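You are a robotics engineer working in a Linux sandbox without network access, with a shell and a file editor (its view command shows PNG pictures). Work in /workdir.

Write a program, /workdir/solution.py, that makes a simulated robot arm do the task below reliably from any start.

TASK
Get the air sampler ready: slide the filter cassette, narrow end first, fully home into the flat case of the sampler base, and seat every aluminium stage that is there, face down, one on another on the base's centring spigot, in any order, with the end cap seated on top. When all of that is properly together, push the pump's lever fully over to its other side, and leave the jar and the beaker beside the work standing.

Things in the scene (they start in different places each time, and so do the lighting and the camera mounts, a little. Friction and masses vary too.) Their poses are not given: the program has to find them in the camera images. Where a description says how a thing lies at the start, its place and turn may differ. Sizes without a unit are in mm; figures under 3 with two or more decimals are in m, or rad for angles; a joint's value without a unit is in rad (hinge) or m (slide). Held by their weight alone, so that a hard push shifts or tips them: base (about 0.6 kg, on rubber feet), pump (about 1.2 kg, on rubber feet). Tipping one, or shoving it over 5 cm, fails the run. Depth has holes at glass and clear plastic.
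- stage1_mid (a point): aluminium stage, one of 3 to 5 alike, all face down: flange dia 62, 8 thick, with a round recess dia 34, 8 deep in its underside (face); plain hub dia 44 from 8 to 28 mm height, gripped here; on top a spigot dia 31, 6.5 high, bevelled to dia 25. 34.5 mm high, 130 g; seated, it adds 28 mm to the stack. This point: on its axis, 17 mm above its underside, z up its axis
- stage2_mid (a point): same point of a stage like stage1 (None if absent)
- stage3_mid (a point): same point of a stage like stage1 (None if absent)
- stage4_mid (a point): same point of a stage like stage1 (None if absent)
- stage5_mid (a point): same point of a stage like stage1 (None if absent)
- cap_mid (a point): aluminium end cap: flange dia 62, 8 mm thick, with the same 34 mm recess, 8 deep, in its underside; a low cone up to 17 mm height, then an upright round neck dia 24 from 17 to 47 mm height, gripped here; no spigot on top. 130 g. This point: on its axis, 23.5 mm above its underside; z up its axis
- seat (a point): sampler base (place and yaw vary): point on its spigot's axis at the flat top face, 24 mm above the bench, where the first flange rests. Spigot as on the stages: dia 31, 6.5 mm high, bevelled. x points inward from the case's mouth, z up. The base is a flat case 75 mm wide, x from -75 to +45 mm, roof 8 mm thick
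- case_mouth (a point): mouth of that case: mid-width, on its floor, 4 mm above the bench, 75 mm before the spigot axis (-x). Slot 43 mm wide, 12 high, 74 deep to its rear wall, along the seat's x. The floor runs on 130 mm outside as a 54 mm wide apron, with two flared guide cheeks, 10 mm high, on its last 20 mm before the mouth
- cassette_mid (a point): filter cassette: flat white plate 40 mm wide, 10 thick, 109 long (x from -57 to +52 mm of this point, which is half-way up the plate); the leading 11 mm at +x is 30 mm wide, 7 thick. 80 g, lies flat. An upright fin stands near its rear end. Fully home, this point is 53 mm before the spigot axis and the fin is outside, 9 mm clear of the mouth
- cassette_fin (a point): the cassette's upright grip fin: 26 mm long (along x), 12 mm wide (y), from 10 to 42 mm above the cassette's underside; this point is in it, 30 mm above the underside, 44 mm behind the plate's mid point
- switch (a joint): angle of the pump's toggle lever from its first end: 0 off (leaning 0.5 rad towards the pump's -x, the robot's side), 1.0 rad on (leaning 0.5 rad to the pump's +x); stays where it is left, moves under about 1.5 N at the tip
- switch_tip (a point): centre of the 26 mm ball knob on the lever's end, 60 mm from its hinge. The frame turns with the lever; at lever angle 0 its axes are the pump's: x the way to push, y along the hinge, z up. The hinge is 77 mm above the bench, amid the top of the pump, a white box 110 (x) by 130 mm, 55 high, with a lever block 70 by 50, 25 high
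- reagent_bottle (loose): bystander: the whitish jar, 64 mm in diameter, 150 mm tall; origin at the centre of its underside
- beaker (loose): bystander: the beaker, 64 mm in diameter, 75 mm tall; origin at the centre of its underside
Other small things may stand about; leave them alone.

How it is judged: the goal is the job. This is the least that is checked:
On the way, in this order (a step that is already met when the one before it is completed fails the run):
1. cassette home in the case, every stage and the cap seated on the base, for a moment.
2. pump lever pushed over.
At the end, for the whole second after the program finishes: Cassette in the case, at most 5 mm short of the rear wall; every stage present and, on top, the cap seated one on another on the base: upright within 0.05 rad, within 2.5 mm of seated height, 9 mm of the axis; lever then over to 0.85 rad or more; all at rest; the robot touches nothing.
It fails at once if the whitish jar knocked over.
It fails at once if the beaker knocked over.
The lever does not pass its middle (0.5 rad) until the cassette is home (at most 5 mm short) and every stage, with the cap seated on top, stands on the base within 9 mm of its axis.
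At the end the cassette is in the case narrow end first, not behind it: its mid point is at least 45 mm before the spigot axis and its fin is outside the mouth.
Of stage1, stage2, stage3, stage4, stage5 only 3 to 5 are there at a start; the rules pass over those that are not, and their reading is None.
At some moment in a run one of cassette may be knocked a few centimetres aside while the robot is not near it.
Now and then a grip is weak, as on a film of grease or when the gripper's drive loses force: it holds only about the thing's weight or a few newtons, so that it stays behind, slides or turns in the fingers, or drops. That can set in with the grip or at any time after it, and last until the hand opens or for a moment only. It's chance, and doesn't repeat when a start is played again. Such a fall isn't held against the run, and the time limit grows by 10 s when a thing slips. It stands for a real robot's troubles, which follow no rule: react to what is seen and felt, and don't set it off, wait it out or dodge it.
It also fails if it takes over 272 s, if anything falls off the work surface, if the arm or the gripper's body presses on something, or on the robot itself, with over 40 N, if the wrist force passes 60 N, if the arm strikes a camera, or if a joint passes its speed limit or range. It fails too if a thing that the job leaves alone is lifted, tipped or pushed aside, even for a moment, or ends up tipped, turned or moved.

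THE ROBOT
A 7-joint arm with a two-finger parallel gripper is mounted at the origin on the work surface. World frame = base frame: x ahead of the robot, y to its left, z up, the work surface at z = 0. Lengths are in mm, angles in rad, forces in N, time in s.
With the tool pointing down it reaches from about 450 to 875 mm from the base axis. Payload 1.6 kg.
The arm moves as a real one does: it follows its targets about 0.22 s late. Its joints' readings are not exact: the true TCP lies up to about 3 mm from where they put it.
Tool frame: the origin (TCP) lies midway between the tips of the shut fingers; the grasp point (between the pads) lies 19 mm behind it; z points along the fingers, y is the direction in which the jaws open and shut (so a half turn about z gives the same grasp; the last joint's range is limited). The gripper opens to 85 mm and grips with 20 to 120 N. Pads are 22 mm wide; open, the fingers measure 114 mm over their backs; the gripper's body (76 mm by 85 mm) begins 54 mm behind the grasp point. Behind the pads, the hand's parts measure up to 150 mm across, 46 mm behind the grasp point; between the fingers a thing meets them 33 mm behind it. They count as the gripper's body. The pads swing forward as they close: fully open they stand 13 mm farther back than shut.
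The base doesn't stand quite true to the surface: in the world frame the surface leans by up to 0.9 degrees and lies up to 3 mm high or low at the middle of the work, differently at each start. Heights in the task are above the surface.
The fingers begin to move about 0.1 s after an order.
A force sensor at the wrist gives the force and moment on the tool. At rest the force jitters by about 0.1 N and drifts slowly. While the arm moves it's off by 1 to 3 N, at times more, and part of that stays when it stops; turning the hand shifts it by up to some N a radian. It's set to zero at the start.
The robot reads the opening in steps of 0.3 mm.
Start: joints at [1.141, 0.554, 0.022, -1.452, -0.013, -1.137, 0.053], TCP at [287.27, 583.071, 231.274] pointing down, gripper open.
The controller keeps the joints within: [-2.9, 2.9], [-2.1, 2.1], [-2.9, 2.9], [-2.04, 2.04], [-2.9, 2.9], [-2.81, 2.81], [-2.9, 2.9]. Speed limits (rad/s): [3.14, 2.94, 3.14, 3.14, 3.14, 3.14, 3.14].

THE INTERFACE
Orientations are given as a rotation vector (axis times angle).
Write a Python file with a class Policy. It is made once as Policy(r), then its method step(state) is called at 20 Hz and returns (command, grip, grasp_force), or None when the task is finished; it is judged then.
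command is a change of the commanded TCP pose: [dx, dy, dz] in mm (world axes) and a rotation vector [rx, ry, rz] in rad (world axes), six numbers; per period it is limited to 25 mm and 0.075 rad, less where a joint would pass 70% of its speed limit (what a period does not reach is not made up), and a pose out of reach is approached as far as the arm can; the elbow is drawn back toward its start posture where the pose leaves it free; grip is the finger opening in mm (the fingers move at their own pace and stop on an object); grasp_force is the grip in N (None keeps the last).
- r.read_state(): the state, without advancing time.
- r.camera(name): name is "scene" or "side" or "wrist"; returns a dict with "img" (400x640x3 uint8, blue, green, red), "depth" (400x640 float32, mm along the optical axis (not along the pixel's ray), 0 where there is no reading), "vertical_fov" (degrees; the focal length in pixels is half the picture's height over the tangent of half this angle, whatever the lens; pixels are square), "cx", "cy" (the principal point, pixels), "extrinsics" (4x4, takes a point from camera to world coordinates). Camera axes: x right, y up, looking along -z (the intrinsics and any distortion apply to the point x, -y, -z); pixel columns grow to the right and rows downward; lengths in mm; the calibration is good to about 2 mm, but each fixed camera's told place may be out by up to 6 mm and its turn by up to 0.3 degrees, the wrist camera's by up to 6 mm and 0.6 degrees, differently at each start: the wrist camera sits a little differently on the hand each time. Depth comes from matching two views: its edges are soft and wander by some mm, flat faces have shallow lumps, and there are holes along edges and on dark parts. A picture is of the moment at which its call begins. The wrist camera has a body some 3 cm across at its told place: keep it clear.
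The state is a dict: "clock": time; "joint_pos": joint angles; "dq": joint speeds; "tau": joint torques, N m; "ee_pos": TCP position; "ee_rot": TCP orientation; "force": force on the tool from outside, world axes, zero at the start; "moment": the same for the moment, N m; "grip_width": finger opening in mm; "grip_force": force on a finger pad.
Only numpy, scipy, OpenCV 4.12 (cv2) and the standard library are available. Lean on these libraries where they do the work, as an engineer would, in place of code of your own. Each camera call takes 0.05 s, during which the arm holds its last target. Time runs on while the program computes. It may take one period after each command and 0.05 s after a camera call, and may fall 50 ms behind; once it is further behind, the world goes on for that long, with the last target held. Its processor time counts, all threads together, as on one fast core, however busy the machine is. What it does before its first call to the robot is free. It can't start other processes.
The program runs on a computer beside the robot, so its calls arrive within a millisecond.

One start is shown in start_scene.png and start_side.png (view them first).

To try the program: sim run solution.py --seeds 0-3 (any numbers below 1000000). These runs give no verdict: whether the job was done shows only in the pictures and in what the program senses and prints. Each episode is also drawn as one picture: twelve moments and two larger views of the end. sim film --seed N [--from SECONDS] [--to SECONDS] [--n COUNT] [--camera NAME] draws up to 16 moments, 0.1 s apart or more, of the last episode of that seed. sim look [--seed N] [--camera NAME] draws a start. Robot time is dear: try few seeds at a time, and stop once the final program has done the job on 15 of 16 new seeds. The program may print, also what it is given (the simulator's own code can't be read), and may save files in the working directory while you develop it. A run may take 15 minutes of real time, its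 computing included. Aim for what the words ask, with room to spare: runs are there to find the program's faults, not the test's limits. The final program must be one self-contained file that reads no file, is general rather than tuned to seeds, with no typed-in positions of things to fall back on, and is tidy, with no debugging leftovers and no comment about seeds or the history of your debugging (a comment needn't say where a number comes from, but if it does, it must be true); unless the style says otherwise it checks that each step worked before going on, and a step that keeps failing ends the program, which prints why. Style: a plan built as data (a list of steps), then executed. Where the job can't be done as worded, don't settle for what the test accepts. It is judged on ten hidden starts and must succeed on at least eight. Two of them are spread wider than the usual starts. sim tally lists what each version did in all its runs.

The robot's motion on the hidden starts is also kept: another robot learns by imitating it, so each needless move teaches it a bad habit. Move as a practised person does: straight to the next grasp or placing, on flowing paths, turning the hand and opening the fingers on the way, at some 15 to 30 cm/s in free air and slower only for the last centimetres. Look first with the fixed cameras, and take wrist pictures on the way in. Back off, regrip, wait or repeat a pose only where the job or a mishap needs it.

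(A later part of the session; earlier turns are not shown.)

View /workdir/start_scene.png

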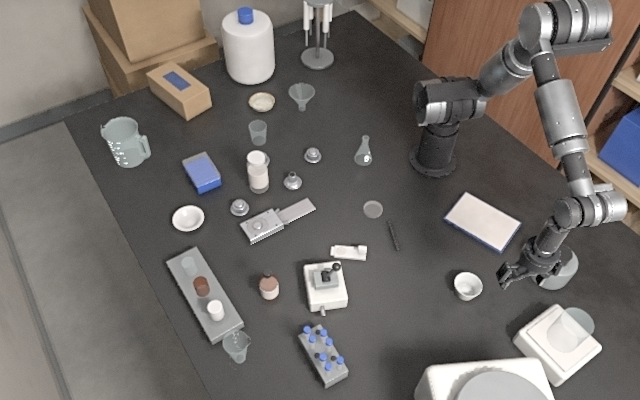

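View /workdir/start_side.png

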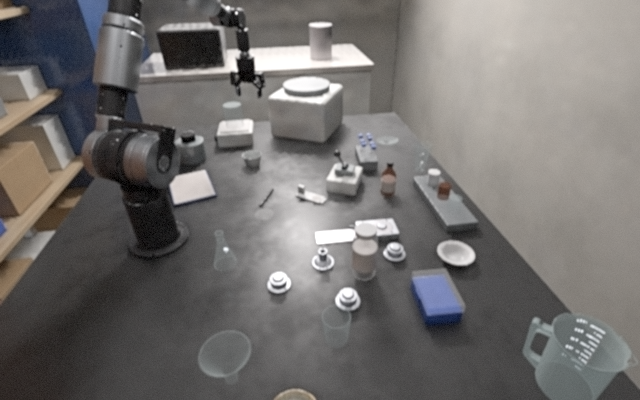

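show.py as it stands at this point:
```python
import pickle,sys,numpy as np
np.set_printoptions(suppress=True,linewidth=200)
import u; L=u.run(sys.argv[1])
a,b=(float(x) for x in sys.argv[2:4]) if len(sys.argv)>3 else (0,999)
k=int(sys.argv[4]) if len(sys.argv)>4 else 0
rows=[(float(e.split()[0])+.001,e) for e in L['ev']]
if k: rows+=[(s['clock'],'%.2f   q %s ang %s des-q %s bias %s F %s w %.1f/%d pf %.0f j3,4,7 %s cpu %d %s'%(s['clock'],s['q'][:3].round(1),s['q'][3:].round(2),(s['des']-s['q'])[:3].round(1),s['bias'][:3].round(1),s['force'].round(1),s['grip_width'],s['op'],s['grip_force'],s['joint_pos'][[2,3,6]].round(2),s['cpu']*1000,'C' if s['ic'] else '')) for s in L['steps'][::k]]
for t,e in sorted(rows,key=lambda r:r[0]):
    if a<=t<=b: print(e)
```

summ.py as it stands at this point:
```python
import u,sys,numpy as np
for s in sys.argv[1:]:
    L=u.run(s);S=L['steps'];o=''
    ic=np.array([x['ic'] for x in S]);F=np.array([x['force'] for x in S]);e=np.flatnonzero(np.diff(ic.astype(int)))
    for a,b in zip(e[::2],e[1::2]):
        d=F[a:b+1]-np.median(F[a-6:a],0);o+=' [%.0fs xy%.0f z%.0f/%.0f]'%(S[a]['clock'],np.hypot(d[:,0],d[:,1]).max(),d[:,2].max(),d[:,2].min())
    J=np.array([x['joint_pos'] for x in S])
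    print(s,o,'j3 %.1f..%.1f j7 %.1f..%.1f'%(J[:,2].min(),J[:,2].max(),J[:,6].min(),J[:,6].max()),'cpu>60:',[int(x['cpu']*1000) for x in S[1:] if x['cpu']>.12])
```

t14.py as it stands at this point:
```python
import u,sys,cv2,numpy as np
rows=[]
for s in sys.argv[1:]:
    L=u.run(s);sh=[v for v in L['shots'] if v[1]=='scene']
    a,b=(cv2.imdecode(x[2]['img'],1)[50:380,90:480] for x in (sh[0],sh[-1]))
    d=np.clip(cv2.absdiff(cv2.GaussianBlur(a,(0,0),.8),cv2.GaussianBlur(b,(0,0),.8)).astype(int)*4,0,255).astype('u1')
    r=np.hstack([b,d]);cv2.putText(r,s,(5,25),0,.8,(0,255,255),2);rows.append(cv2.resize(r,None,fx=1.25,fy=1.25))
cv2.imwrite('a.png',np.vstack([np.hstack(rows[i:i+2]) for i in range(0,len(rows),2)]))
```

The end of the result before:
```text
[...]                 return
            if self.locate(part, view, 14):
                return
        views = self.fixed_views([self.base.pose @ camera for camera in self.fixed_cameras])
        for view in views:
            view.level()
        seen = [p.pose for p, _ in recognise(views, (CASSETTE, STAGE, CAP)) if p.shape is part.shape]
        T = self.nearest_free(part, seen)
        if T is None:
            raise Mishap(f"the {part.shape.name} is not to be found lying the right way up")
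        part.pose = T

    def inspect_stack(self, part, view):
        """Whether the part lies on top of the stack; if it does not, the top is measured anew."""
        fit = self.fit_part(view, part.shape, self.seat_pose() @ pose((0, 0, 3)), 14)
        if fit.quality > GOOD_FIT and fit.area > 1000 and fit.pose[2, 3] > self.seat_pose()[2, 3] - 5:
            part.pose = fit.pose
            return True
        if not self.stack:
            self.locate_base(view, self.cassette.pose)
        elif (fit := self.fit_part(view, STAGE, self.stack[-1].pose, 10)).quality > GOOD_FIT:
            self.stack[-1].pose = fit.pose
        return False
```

```bash
cd /workdir; for s in 15 23 28 31; do python3 show.py $s 30 60 | grep 'fit cassette\|fit base' | cut -c1-90; echo; done
cat > inj.py <<'F'

_Q=Policy
class Policy(_Q):
    first=True
    def load_cassette(s,part):
        if s.first:
            s.first=False
            try: yield from s.slide_in(part,FIN_ENTRY+4)
            except Mishap as e:
                if 'not in the slot' not in str(e): s.first=True; raise
            s.adopt_wrist_layout()
        else: yield from _Q.load_cassette(s,part)
    def watch_cassette(s):
        if len(s.loose)==0 or (len(s.loose)==1): _Q.watch_cassette(s)
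F
bash goi.sh 25,6
```

```text
39.47 fit base sl14  q0.94 a9678 at [7.057e+02 1.322e+02 1.000e-01] yaw -0.184 tilt [0.006
39.47 fit cassette sl14 A q0.97 a3435 at [560.1 152.7   5.1] yaw -0.097 tilt [0.01 0.  ] d
42.52 fit base sl6  q0.96 a13071 at [7.062e+02 1.328e+02 5.000e-01] yaw -0.182 tilt [0.004
42.52 fit cassette sl6 A q0.90 a1574 at [609.9 148.1   4.7] yaw -0.137 tilt [0.006 0.011] 

38.74 fit base sl14  q0.90 a4584 at [530.9  11.5   1.3] yaw -0.149 tilt [0.001 0.006] d [0
38.74 fit cassette sl14 A q0.97 a4977 at [380.7  28.7   5.8] yaw -0.076 tilt [0.006 0.002]
42.04 fit base sl6  q0.96 a12540 at [531.   10.6   1.4] yaw -0.155 tilt [-0.     0.007] d 
42.04 fit cassette sl6 A q0.96 a1691 at [435.2  24.4   5.4] yaw -0.164 tilt [0.001 0.006] 

49.10 fit base sl14  q0.95 a10253 at [6.990e+02 1.512e+02 4.000e-01] yaw -0.187 tilt [-0.0
49.10 fit cassette sl14 A q0.97 a3911 at [551.3 181.1   4.4] yaw -0.211 tilt [-0.006  0.00
52.05 fit base sl6  q0.96 a12654 at [6.986e+02 1.508e+02 5.000e-01] yaw -0.185 tilt [-0.  
52.05 fit cassette sl6 A q0.90 a1550 at [603.6 169.    4.7] yaw -0.177 tilt [-0.001 -0.007

42.12 fit base sl14  q0.95 a11114 at [6.231e+02 3.780e+01 4.000e-01] yaw -0.013 tilt [-0. 
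42.12 fit cassette sl14 A q0.94 a2389 at [501.2  36.3   4.6] yaw 0.029 tilt [0.001 0.001] 
44.83 fit base sl6  q0.96 a13073 at [6.235e+02 3.770e+01 6.000e-01] yaw -0.014 tilt [-0.00
44.83 fit cassette sl6 A q0.97 a1578 at [526.   36.4   4.6] yaw 0.032 tilt [-0.     0.001]

seed 25: ran (62.22 s, 0.67 s of it while the program computed)
  peaks (forces smoothed over 0.04 s; joint_speed as a share of its limit): {'wrist_N': 24.04, 'joint_speed': 0.38}
  printed:
    7.7 s: slide the cassette home: done
    12.1 s: seat stage 1 of 5: done
    17.6 s: seat stage 2 of 5: done
    23.9 s: seat stage 3 of 5: done
    30.7 s: seat stage 4 of 5: done
    38.1 s: seat stage 5 of 5: done
    44.6 s: the cassette has been moved
    44.8 s: seat the cap: done
    55.5 s: slide the cassette home: done
    60.6 s: push the lever over: done
    stack [[-0.4, 0.7, 164.1]] lever 1.0000000000000009 cassette [-97.   -0.3   4.1]
seed 6: ran (65.27 s, 0.37 s of it while the program computed)
  peaks (forces smoothed over 0.04 s; joint_speed as a share of its limit): {'wrist_N': 22.51, 'joint_speed': 0.5}
  printed:
    6.8 s: slide the cassette home: done
    12.0 s: seat stage 1 of 5: done
    17.0 s: seat stage 2 of 5: done
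    22.0 s: seat stage 3 of 5: done
    27.8 s: seat stage 4 of 5: done
    31.4 s: seat stage 5 of 5: the grip on the stage has gone slack
    37.0 s: seat stage 5 of 5: done
    42.9 s: the cassette has been moved
    43.2 s: seat the cap: done
    44.8 s: slide the cassette home: the cassette is not in the slot
    45.2 s: slide the cassette home: the cassette is not in the slot
    58.5 s: slide the cassette home: done
    63.7 s: push the lever over: done
    stack [[-0.5, 1.4, 164.0]] lever 1.0000000000000009 cassette [-97.   -0.    4.1]
seed 6 drawn, picture: /workdir/pics/film_71_6.png
seed 25 drawn, picture: /workdir/pics/film_71_25.png
2 run
```

```bash
cd /workdir; python3 show.py 6 43 59 | cut -c1-130; python3 summ.py 6 25
```

```text
43.17 fit cap sl5 A q0.97 a2932 at [561.9 -65.8 164.4] yaw -1.395 tilt [ 0.01 -0.01] d [ 0.   0.  -0.2]
44.82 fit base sl14  q0.67 a6493 at [ 5.611e+02 -6.760e+01 -3.000e-01] yaw -0.049 tilt [ 0.007 -0.003] d [ 0.5 -0.7 -0. ]
44.82 fit cassette sl14 A q0.78 a2746 at [381.2 -41.6   6.5] yaw -0.112 tilt [0.008 0.002] d [-30.6  19.    1.6]
45.12 fit cassette sl14 A q0.79 a2793 at [381.3 -38.4   6.6] yaw -0.138 tilt [0.008 0.002] d [-30.5  22.2   1.7]
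45.12 fit cassette sl6 A q0.81 a1653 at [384.2 -59.9   7.3] yaw -0.040 tilt [0.008 0.002] d [-16.6  11.7   2.4]
45.12 fit cassette sl6 A q0.78 a2883 at [382.2 -40.3   6.6] yaw -0.125 tilt [0.008 0.002] d [-18.6   9.3   1.7]
45.12 fit cassette sl6 A q0.81 a1711 at [412.2 -60.    7. ] yaw -0.048 tilt [0.008 0.002] d [-10.6  11.6   2. ]
45.12 fit cassette sl6 A q0.76 a2680 at [411.3 -39.9   6.4] yaw -0.209 tilt [0.008 0.002] d [-11.5   9.7   1.5]
45.22 fit base sl14  q0.68 a5405 at [ 5.611e+02 -6.800e+01 -2.000e-01] yaw -0.051 tilt [ 0.007 -0.003] d [ 0.5 -1.1  0. ]
45.22 fit cassette sl14 A q0.80 a2749 at [382.  -36.5   6.6] yaw -0.162 tilt [0.008 0.002] d [-30.2  23.5  -0.3]
45.57 fit cassette sl14 A q0.80 a2771 at [382.1 -37.4   6.6] yaw -0.152 tilt [0.008 0.002] d [-30.1  22.6  -0.4]
45.57 fit cassette sl6 A q0.81 a1690 at [381.7 -59.    7.4] yaw -0.045 tilt [0.008 0.002] d [-19.5  12.    0.4]
45.57 fit cassette sl6 A q0.79 a2864 at [381.3 -40.8   6.7] yaw -0.119 tilt [0.008 0.002] d [-19.8   8.3  -0.3]
45.57 fit cassette sl6 A q0.81 a1728 at [412.1 -59.3   7. ] yaw -0.063 tilt [0.008 0.002] d [-11.   11.7   0.1]
45.57 fit cassette sl6 A q0.77 a2634 at [411.9 -40.3   6.5] yaw -0.209 tilt [0.008 0.002] d [-11.3   8.8  -0.5]
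46.47 fit cassette sl14 A q0.77 a2783 at [381.5 -41.6   6.5] yaw -0.117 tilt [0.008 0.002] d [-30.7  18.4  -0.5]
46.47 fit cassette sl8 A q0.93 a4919 at [382.3 -15.3   3.3] yaw -0.470 tilt [0.005 0.115] d [-2.8  0.6 -1.7]
46.47 fit cassette sl6 A q0.82 a1604 at [398.4 -60.    7.2] yaw -0.062 tilt [0.008 0.002] d [-2.8 11.   0.2]
46.47 fit cassette sl6 A q0.74 a2879 at [382.6 -40.9   6.4] yaw -0.130 tilt [0.008 0.002] d [-18.6   8.2  -0.6]
46.47 fit cassette sl6 A q0.82 a1632 at [412.9 -59.1   7. ] yaw -0.086 tilt [0.008 0.002] d [-10.3  12.    0. ]
46.47 fit cassette sl6 A q0.75 a2477 at [411.7 -39.9   6.4] yaw -0.223 tilt [0.008 0.002] d [-11.4   9.1  -0.6]
46.92 fit cassette sl14  q0.71 a3953 at [384.3 -14.1   5.5] yaw -0.499 tilt [ 0.007 -0.002] d [2.  1.3 2.2]
47.57 fit cassette sl5  q0.68 a4171 at [381.9 -14.3   5.5] yaw -0.487 tilt [ 0.009 -0.001] d [-2.4 -0.2 -0. ]
49.17 fit cassette sl4 A q0.98 a5419 at [381.6 -16.1  17.3] yaw -0.471 tilt [-0.005  0.031] d [ 0.3 -1.1 -1.1]
49.72 fit cassette sl4 A q0.98 a5436 at [380.6 -52.1  32.9] yaw -0.101 tilt [-0.022  0.024] d [0.1 0.2 0. ]
49.72 fit base sl14  q0.91 a745 at [ 5.575e+02 -6.720e+01 -5.000e-01] yaw -0.041 tilt [0.008 0.001] d [-3.1 -0.2 -0.3]
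50.67 fit cassette sl4 A q0.98 a5379 at [378.5 -15.5  70.8] yaw -0.041 tilt [0.01  0.002] d [-0.1 -0.3  0. ]
50.67 fit base sl14  q0.97 a4491 at [ 5.592e+02 -6.510e+01 -3.000e-01] yaw -0.028 tilt [0.008 0.001] d [-1.4  1.9 -0.1]
52.42 fit cassette sl4 A q0.98 a5509 at [375.2 -59.9   6.5] yaw -0.030 tilt [0.009 0.002] d [ 0.   0.2 -0. ]
52.42 fit base sl6  q0.89 a913 at [ 5.605e+02 -6.650e+01 -5.000e-01] yaw -0.041 tilt [0.008 0.001] d [ 1.3 -1.4 -0.2]
53.62 fit base sl6  q0.89 a1295 at [ 5.594e+02 -6.710e+01 -4.000e-01] yaw -0.046 tilt [0.008 0.001] d [-0.  -1.9 -0.1]
53.62 fit cassette sl6 A q0.98 a5597 at [396.8 -59.6   5.4] yaw -0.038 tilt [0.008 0.001] d [ 0.1  0.9 -0.6]
55.37 fit base sl14  q0.90 a4141 at [ 5.618e+02 -6.730e+01  1.000e-01] yaw -0.049 tilt [0.005 0.002] d [ 2.5 -1.3  0.4]
55.37 fit cassette sl14 A q0.96 a5309 at [397.8 -59.9   5.4] yaw -0.037 tilt [0.008 0.001] d [ 1.  -0.3  0.1]
58.52 fit base sl6  q0.96 a13362 at [ 5.616e+02 -6.770e+01  5.000e-01] yaw -0.052 tilt [0.004 0.003] d [-0.2 -0.4  0.4]
58.52 fit cassette sl6 A q0.93 a1724 at [464.8 -62.6   5. ] yaw -0.046 tilt [0.005 0.002] d [ 1.1 -0.2  0.4]
6  [6s xy1 z1/-1] [11s xy2 z15/-1] [16s xy1 z3/-1] [21s xy1 z10/0] [27s xy1 z2/-0] [36s xy0 z1/-1] [43s xy1 z3/-1] [52s xy1 z1/-0] [58s xy4 z1/-1] [61s xy6 z6/-2] j3 -0.9..0.0 j7 -2.2..1.4 cpu>60: [132, 158]
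25  [7s xy1 z6/-0] [12s xy1 z4/-0] [17s xy1 z7/-1] [23s xy2 z10/-0] [30s xy1 z2/-0] [37s xy1 z1/-0] [44s xy1 z0/-0] [49s xy1 z2/-0] [54s xy4 z2/-0] [58s xy6 z6/-2] j3 -0.8..0.0 j7 -1.5..1.1 cpu>60: []
```

```bash
cd /workdir; sim run solution.py --seeds 32-39 | tee final.log | grep -v 'printed'
```

```text
seed 32: ran (48.23 s, 0.43 s of it while the program computed)
  peaks (forces smoothed over 0.04 s; joint_speed as a share of its limit): {'wrist_N': 23.92, 'joint_speed': 0.49}
    9.4 s: slide the cassette home: done
    13.7 s: seat stage 1 of 4: done
    20.7 s: seat stage 2 of 4: done
    27.9 s: seat stage 3 of 4: done
    36.1 s: seat stage 4 of 4: done
    41.7 s: seat the cap: done
    46.5 s: push the lever over: done
seed 33: ran (54.38 s, 0.82 s of it while the program computed)
  peaks (forces smoothed over 0.04 s; joint_speed as a share of its limit): {'wrist_N': 30.33, 'joint_speed': 0.5}
    11.5 s: slide the cassette home: done
    16.2 s: seat stage 1 of 5: done
    23.4 s: seat stage 2 of 5: done
    28.7 s: seat stage 3 of 5: done
    34.9 s: seat stage 4 of 5: done
    41.0 s: seat stage 5 of 5: done
    48.0 s: seat the cap: done
    52.9 s: push the lever over: done
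seed 34: ran (55.2 s, 0.7 s of it while the program computed)
  peaks (forces smoothed over 0.04 s; joint_speed as a share of its limit): {'wrist_N': 25.98, 'joint_speed': 0.41}
    5.6 s: slide the cassette home: the cassette has slipped in the fingers
    14.2 s: slide the cassette home: done
    19.7 s: seat stage 1 of 4: done
    25.9 s: seat stage 2 of 4: done
    32.8 s: seat stage 3 of 4: done
    41.4 s: seat stage 4 of 4: done
    49.2 s: seat the cap: done
    53.7 s: push the lever over: done
seed 35: ran (41.07 s, 0.32 s of it while the program computed)
  peaks (forces smoothed over 0.04 s; joint_speed as a share of its limit): {'wrist_N': 26.11, 'joint_speed': 0.46}
    9.6 s: slide the cassette home: done
    15.7 s: seat stage 1 of 3: done
    22.7 s: seat stage 2 of 3: done
    30.1 s: seat stage 3 of 3: done
    35.2 s: seat the cap: done
    39.6 s: push the lever over: done
seed 36: ran (45.16 s, 0.41 s of it while the program computed)
  peaks (forces smoothed over 0.04 s; joint_speed as a share of its limit): {'wrist_N': 19.74, 'joint_speed': 0.24}
    3.3 s: slide the cassette home: the grip on the cassette has gone slack
    10.3 s: slide the cassette home: done
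    16.4 s: seat stage 1 of 3: done
    23.6 s: seat stage 2 of 3: done
    32.1 s: seat stage 3 of 3: done
    39.5 s: seat the cap: done
    43.7 s: push the lever over: done
seed 37: ran (55.29 s, 0.49 s of it while the program computed)
  peaks (forces smoothed over 0.04 s; joint_speed as a share of its limit): {'wrist_N': 21.81, 'joint_speed': 0.6}
    9.2 s: slide the cassette home: done
    14.1 s: seat stage 1 of 5: done
    19.8 s: seat stage 2 of 5: done
    26.7 s: seat stage 3 of 5: done
    34.6 s: seat stage 4 of 5: done
    42.0 s: seat stage 5 of 5: done
    48.4 s: seat the cap: done
    53.8 s: push the lever over: done
seed 38: ran (58.13 s, 0.47 s of it while the program computed)
  peaks (forces smoothed over 0.04 s; joint_speed as a share of its limit): {'wrist_N': 23.88, 'joint_speed': 0.62}
    10.2 s: slide the cassette home: done
    15.1 s: seat stage 1 of 5: done
    21.2 s: seat stage 2 of 5: done
    28.0 s: seat stage 3 of 5: done
    35.3 s: seat stage 4 of 5: done
    43.5 s: seat stage 5 of 5: done
    46.8 s: seat the cap: the grip on the cap has gone slack
    52.1 s: seat the cap: done
    56.6 s: push the lever over: done
seed 39: ran (45.98 s, 0.33 s of it while the program computed)
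  peaks (forces smoothed over 0.04 s; joint_speed as a share of its limit): {'wrist_N': 22.97, 'joint_speed': 0.28}
    9.3 s: slide the cassette home: done
    14.1 s: seat stage 1 of 4: done
    19.6 s: seat stage 2 of 4: done
    26.3 s: seat stage 3 of 4: done
    33.2 s: seat stage 4 of 4: done
    39.1 s: seat the cap: done
    44.5 s: push the lever over: done
seed 32 drawn, picture: /workdir/pics/film_79_32.png
seed 33 drawn, picture: /workdir/pics/film_79_33.png
seed 34 drawn, picture: /workdir/pics/film_79_34.png
seed 35 drawn, picture: /workdir/pics/film_79_35.png
seed 36 drawn, picture: /workdir/pics/film_79_36.png
seed 37 drawn, picture: /workdir/pics/film_79_37.png
seed 38 drawn, picture: /workdir/pics/film_79_38.png
seed 39 drawn, picture: /workdir/pics/film_79_39.png
8 run
```

```bash
cd /workdir; python3 - <<'F'
import cv2,numpy as np
t=[]
for s in range(32,40):
    im=cv2.imread(f'pics/film_79_{s}.png')
    side=cv2.resize(im[675+110:675+410,600+190:600+490],(600,600),interpolation=cv2.INTER_CUBIC)
    a=cv2.resize(im[20:200,50:230],(300,300),interpolation=cv2.INTER_CUBIC);b=cv2.resize(im[470:650,950:1130],(300,300),interpolation=cv2.INTER_CUBIC)
    r=np.hstack([np.vstack([a,b]),side]);r[450:,700:]=cv2.resize(im[675:,:600],(200,150))
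    cv2.putText(r,str(s),(310,30),0,1,(0,255,255),2);t.append(r)
for k in (0,1): cv2.imwrite(f'a{k}.png',np.vstack([np.hstack(t[4*k+i:4*k+i+2]) for i in (0,2)]))
F
sim tally | tail -30; grep -n -i 'seed\|debug\|open(' solution.py; grep -n '^import\|^from' solution.py
```

View /workdir/a0.png

View /workdir/a1.png

```text
versions 1-4: 28 runs
version 5, dev.py: 1 runs, on seeds 0; peak wrist force 15 N, highest fall 0 mm, largest shift of a thing to be left alone 0 mm
version 6, dev.py: 1 runs, on seeds 0; peak wrist force 62 N, highest fall 0 mm, largest shift of a thing to be left alone 0 mm
version 7, dev.py: 4 runs, on seeds 0-3; peak wrist force 22 N, highest fall 0 mm, largest shift of a thing to be left alone 0 mm
version 8, dev.py: 4 runs, on seeds 4-7; peak wrist force 27 N, highest fall 0 mm, largest shift of a thing to be left alone 0 mm
version 9, dev.py: 8 runs, on seeds 8-15; peak wrist force 25 N, highest fall 2 mm, largest shift of a thing to be left alone 0 mm
version 10, dev.py: 9 runs, on seeds 15-23; peak wrist force 55 N, highest fall 0 mm, largest shift of a thing to be left alone 0 mm
version 11, dev.py: 2 runs, on seeds 15,23; peak wrist force 30 N, highest fall 0 mm, largest shift of a thing to be left alone 0 mm
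version 12, dev.py: 2 runs, on seeds 4-5; peak wrist force 26 N, highest fall 70 mm, largest shift of a thing to be left alone 0 mm
version 13, dev.py: 2 runs, on seeds 4,6; peak wrist force 27 N, highest fall 70 mm, largest shift of a thing to be left alone 19 mm
version 14, dev.py: 8 runs, on seeds 24-31; peak wrist force 26 N, highest fall 1 mm, largest shift of a thing to be left alone 0 mm
version 15, dev.py: 2 runs, on seeds 6,25; peak wrist force 24 N, highest fall 0 mm, largest shift of a thing to be left alone 0 mm
version 16, solution.py as it stands: 8 runs, on seeds 32-39; peak wrist force 30 N, highest fall 1 mm, largest shift of a thing to be left alone 0 mm
11:import copy
12:import itertools
13:from collections import Counter, deque, namedtuple
14:from dataclasses import dataclass
16:import cv2
17:import numpy as np
18:from scipy.spatial.distance import cdist
19:from scipy.spatial.transform import Rotation
```

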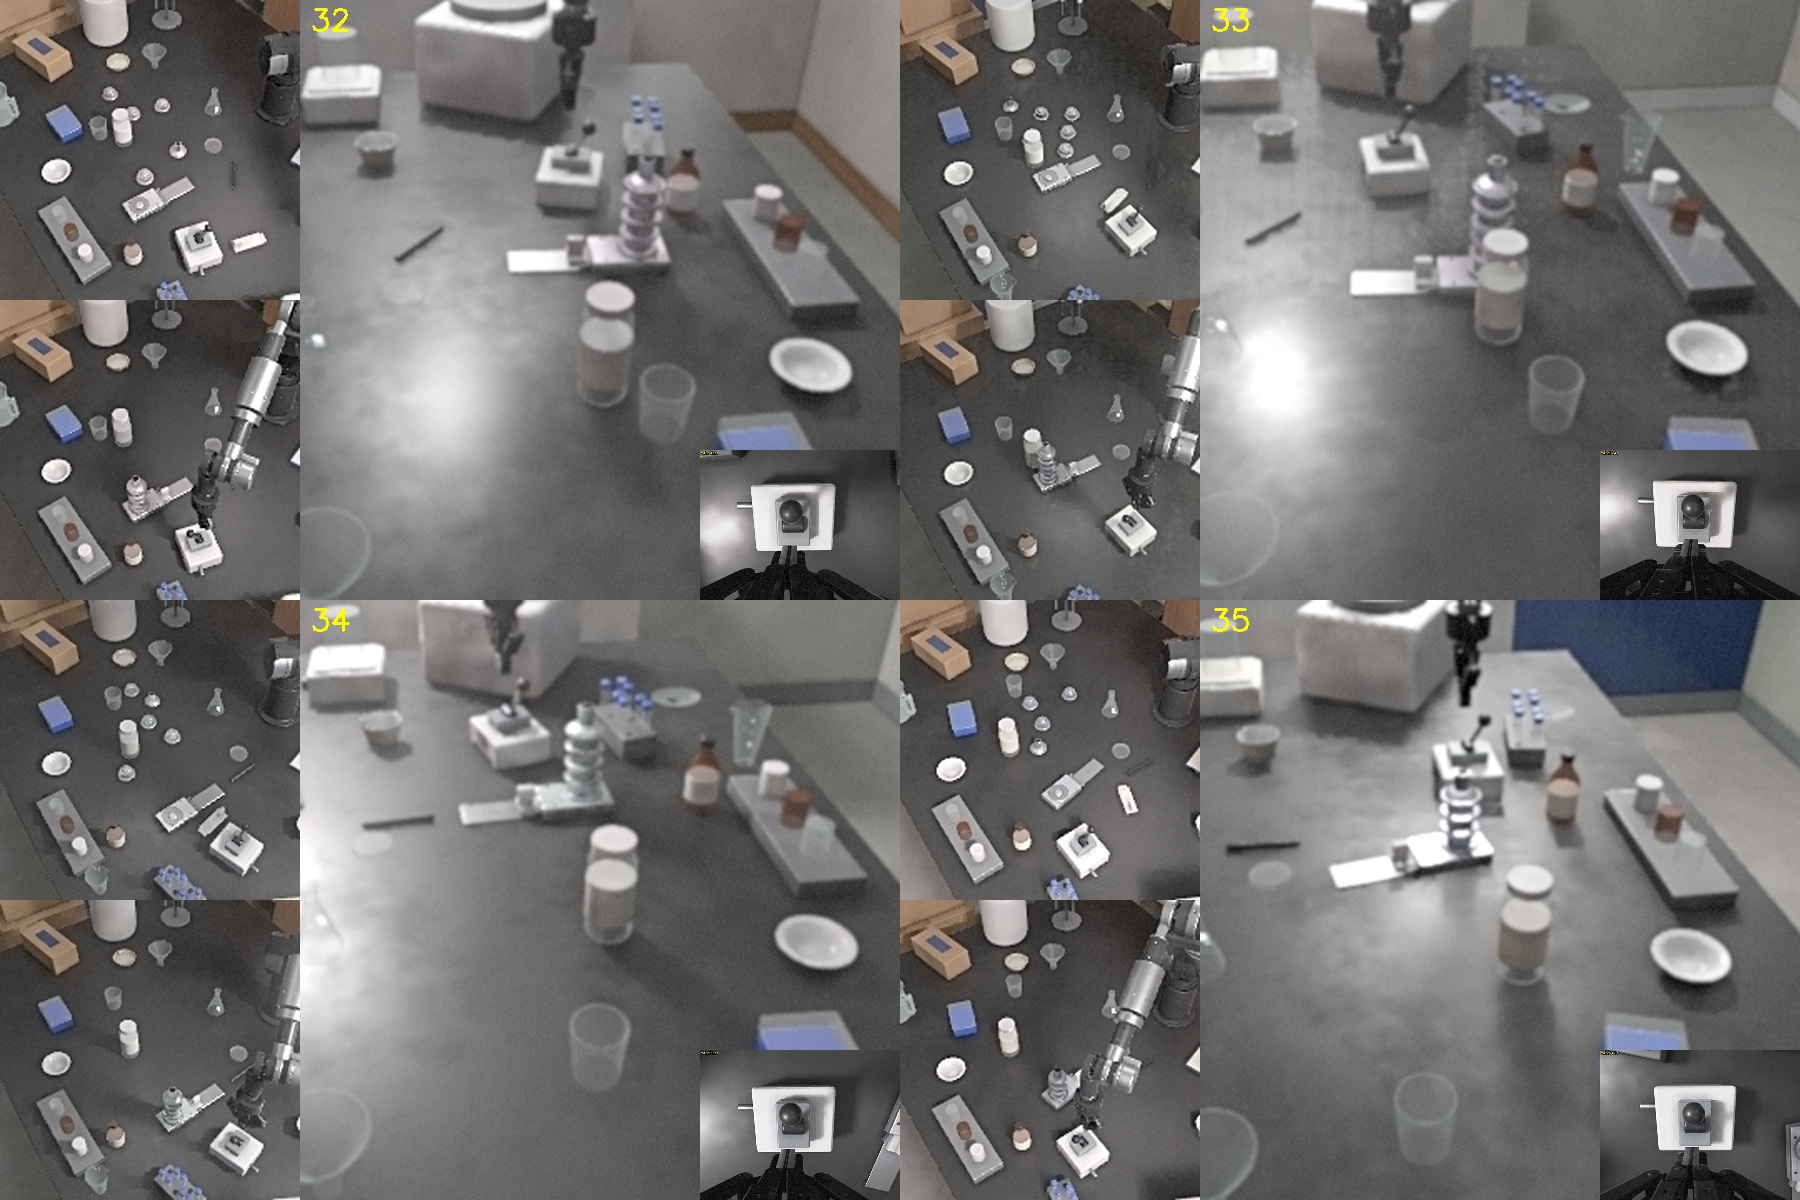

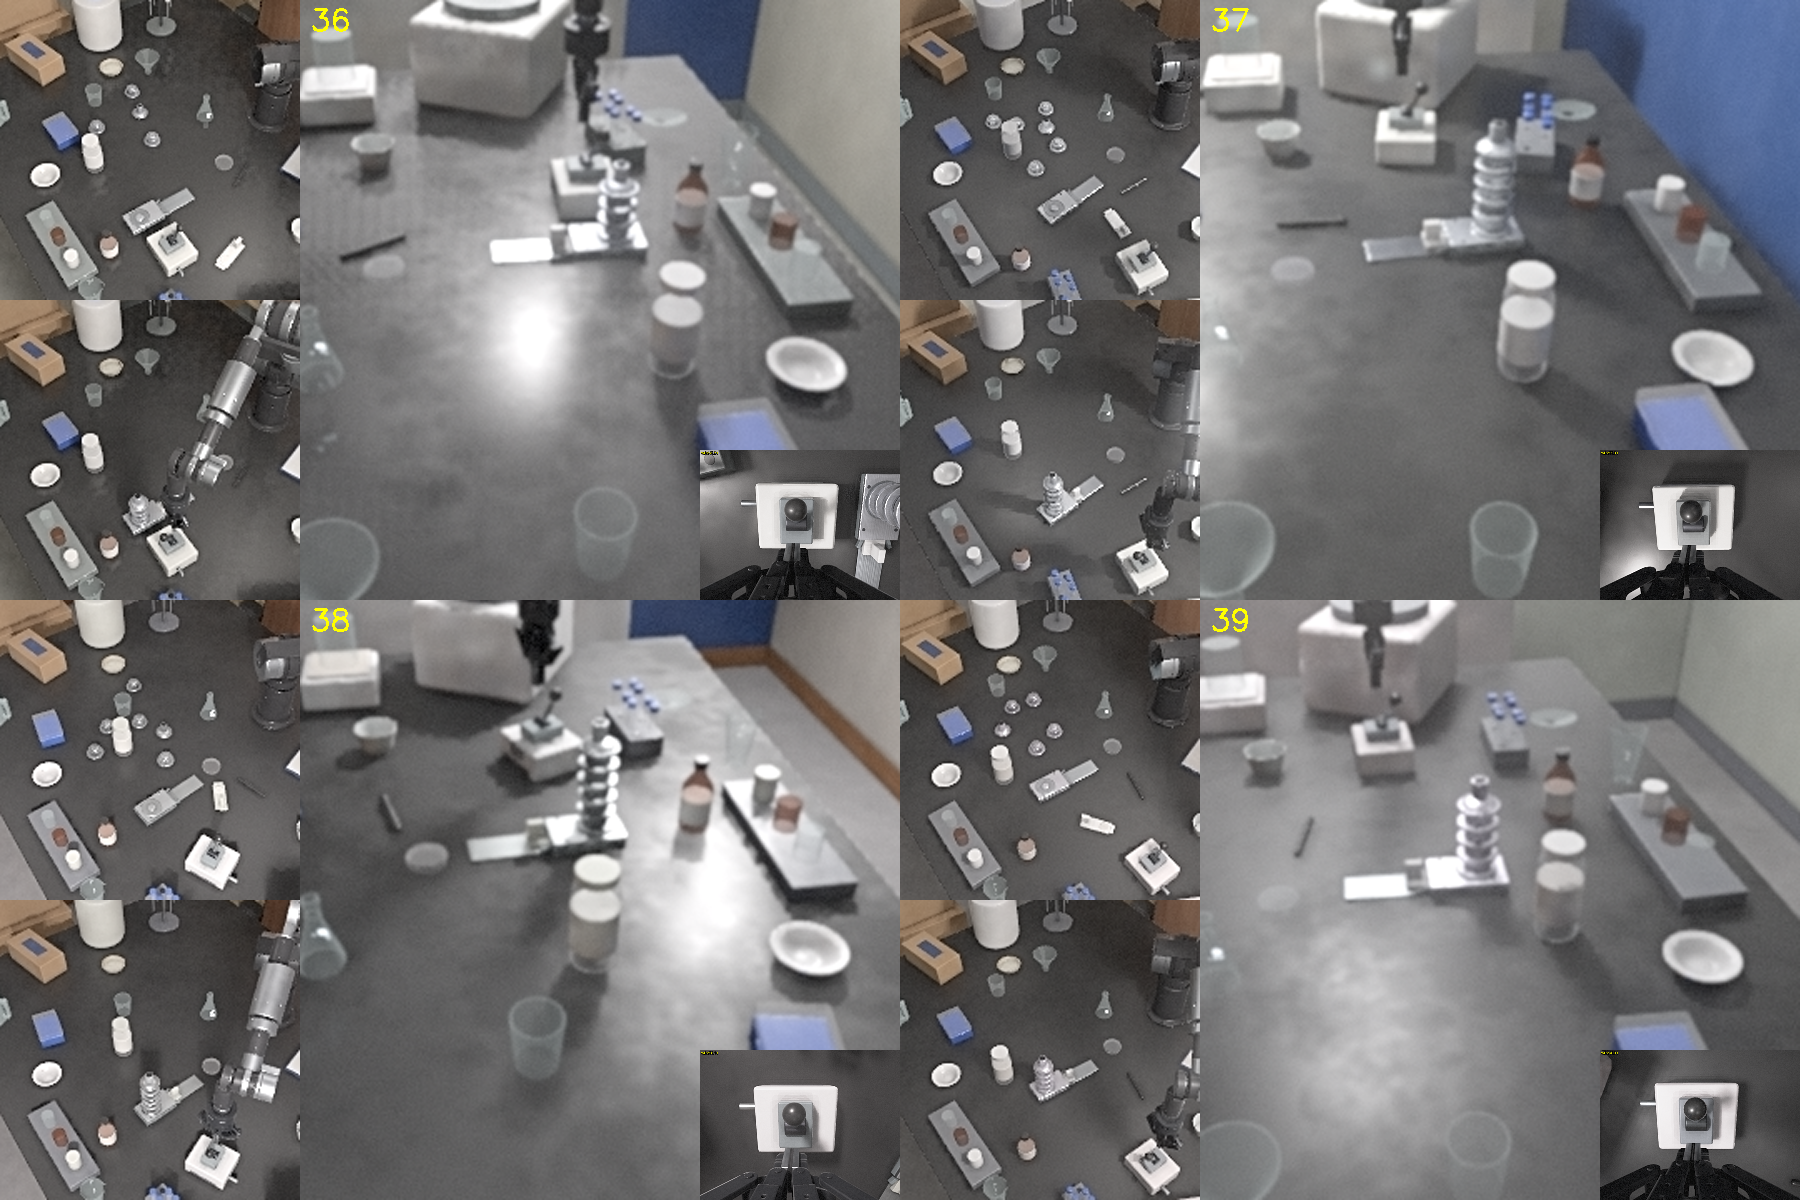

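```bash
cd /workdir; python3 t14.py 4 5
```

View /workdir/a.png

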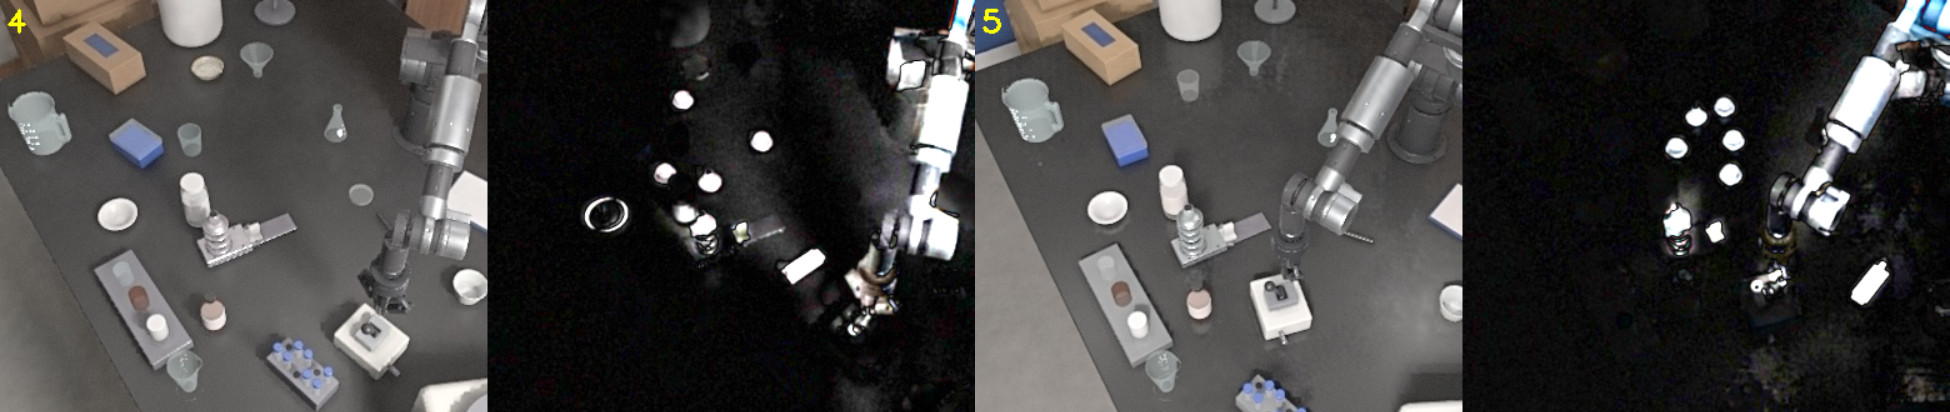

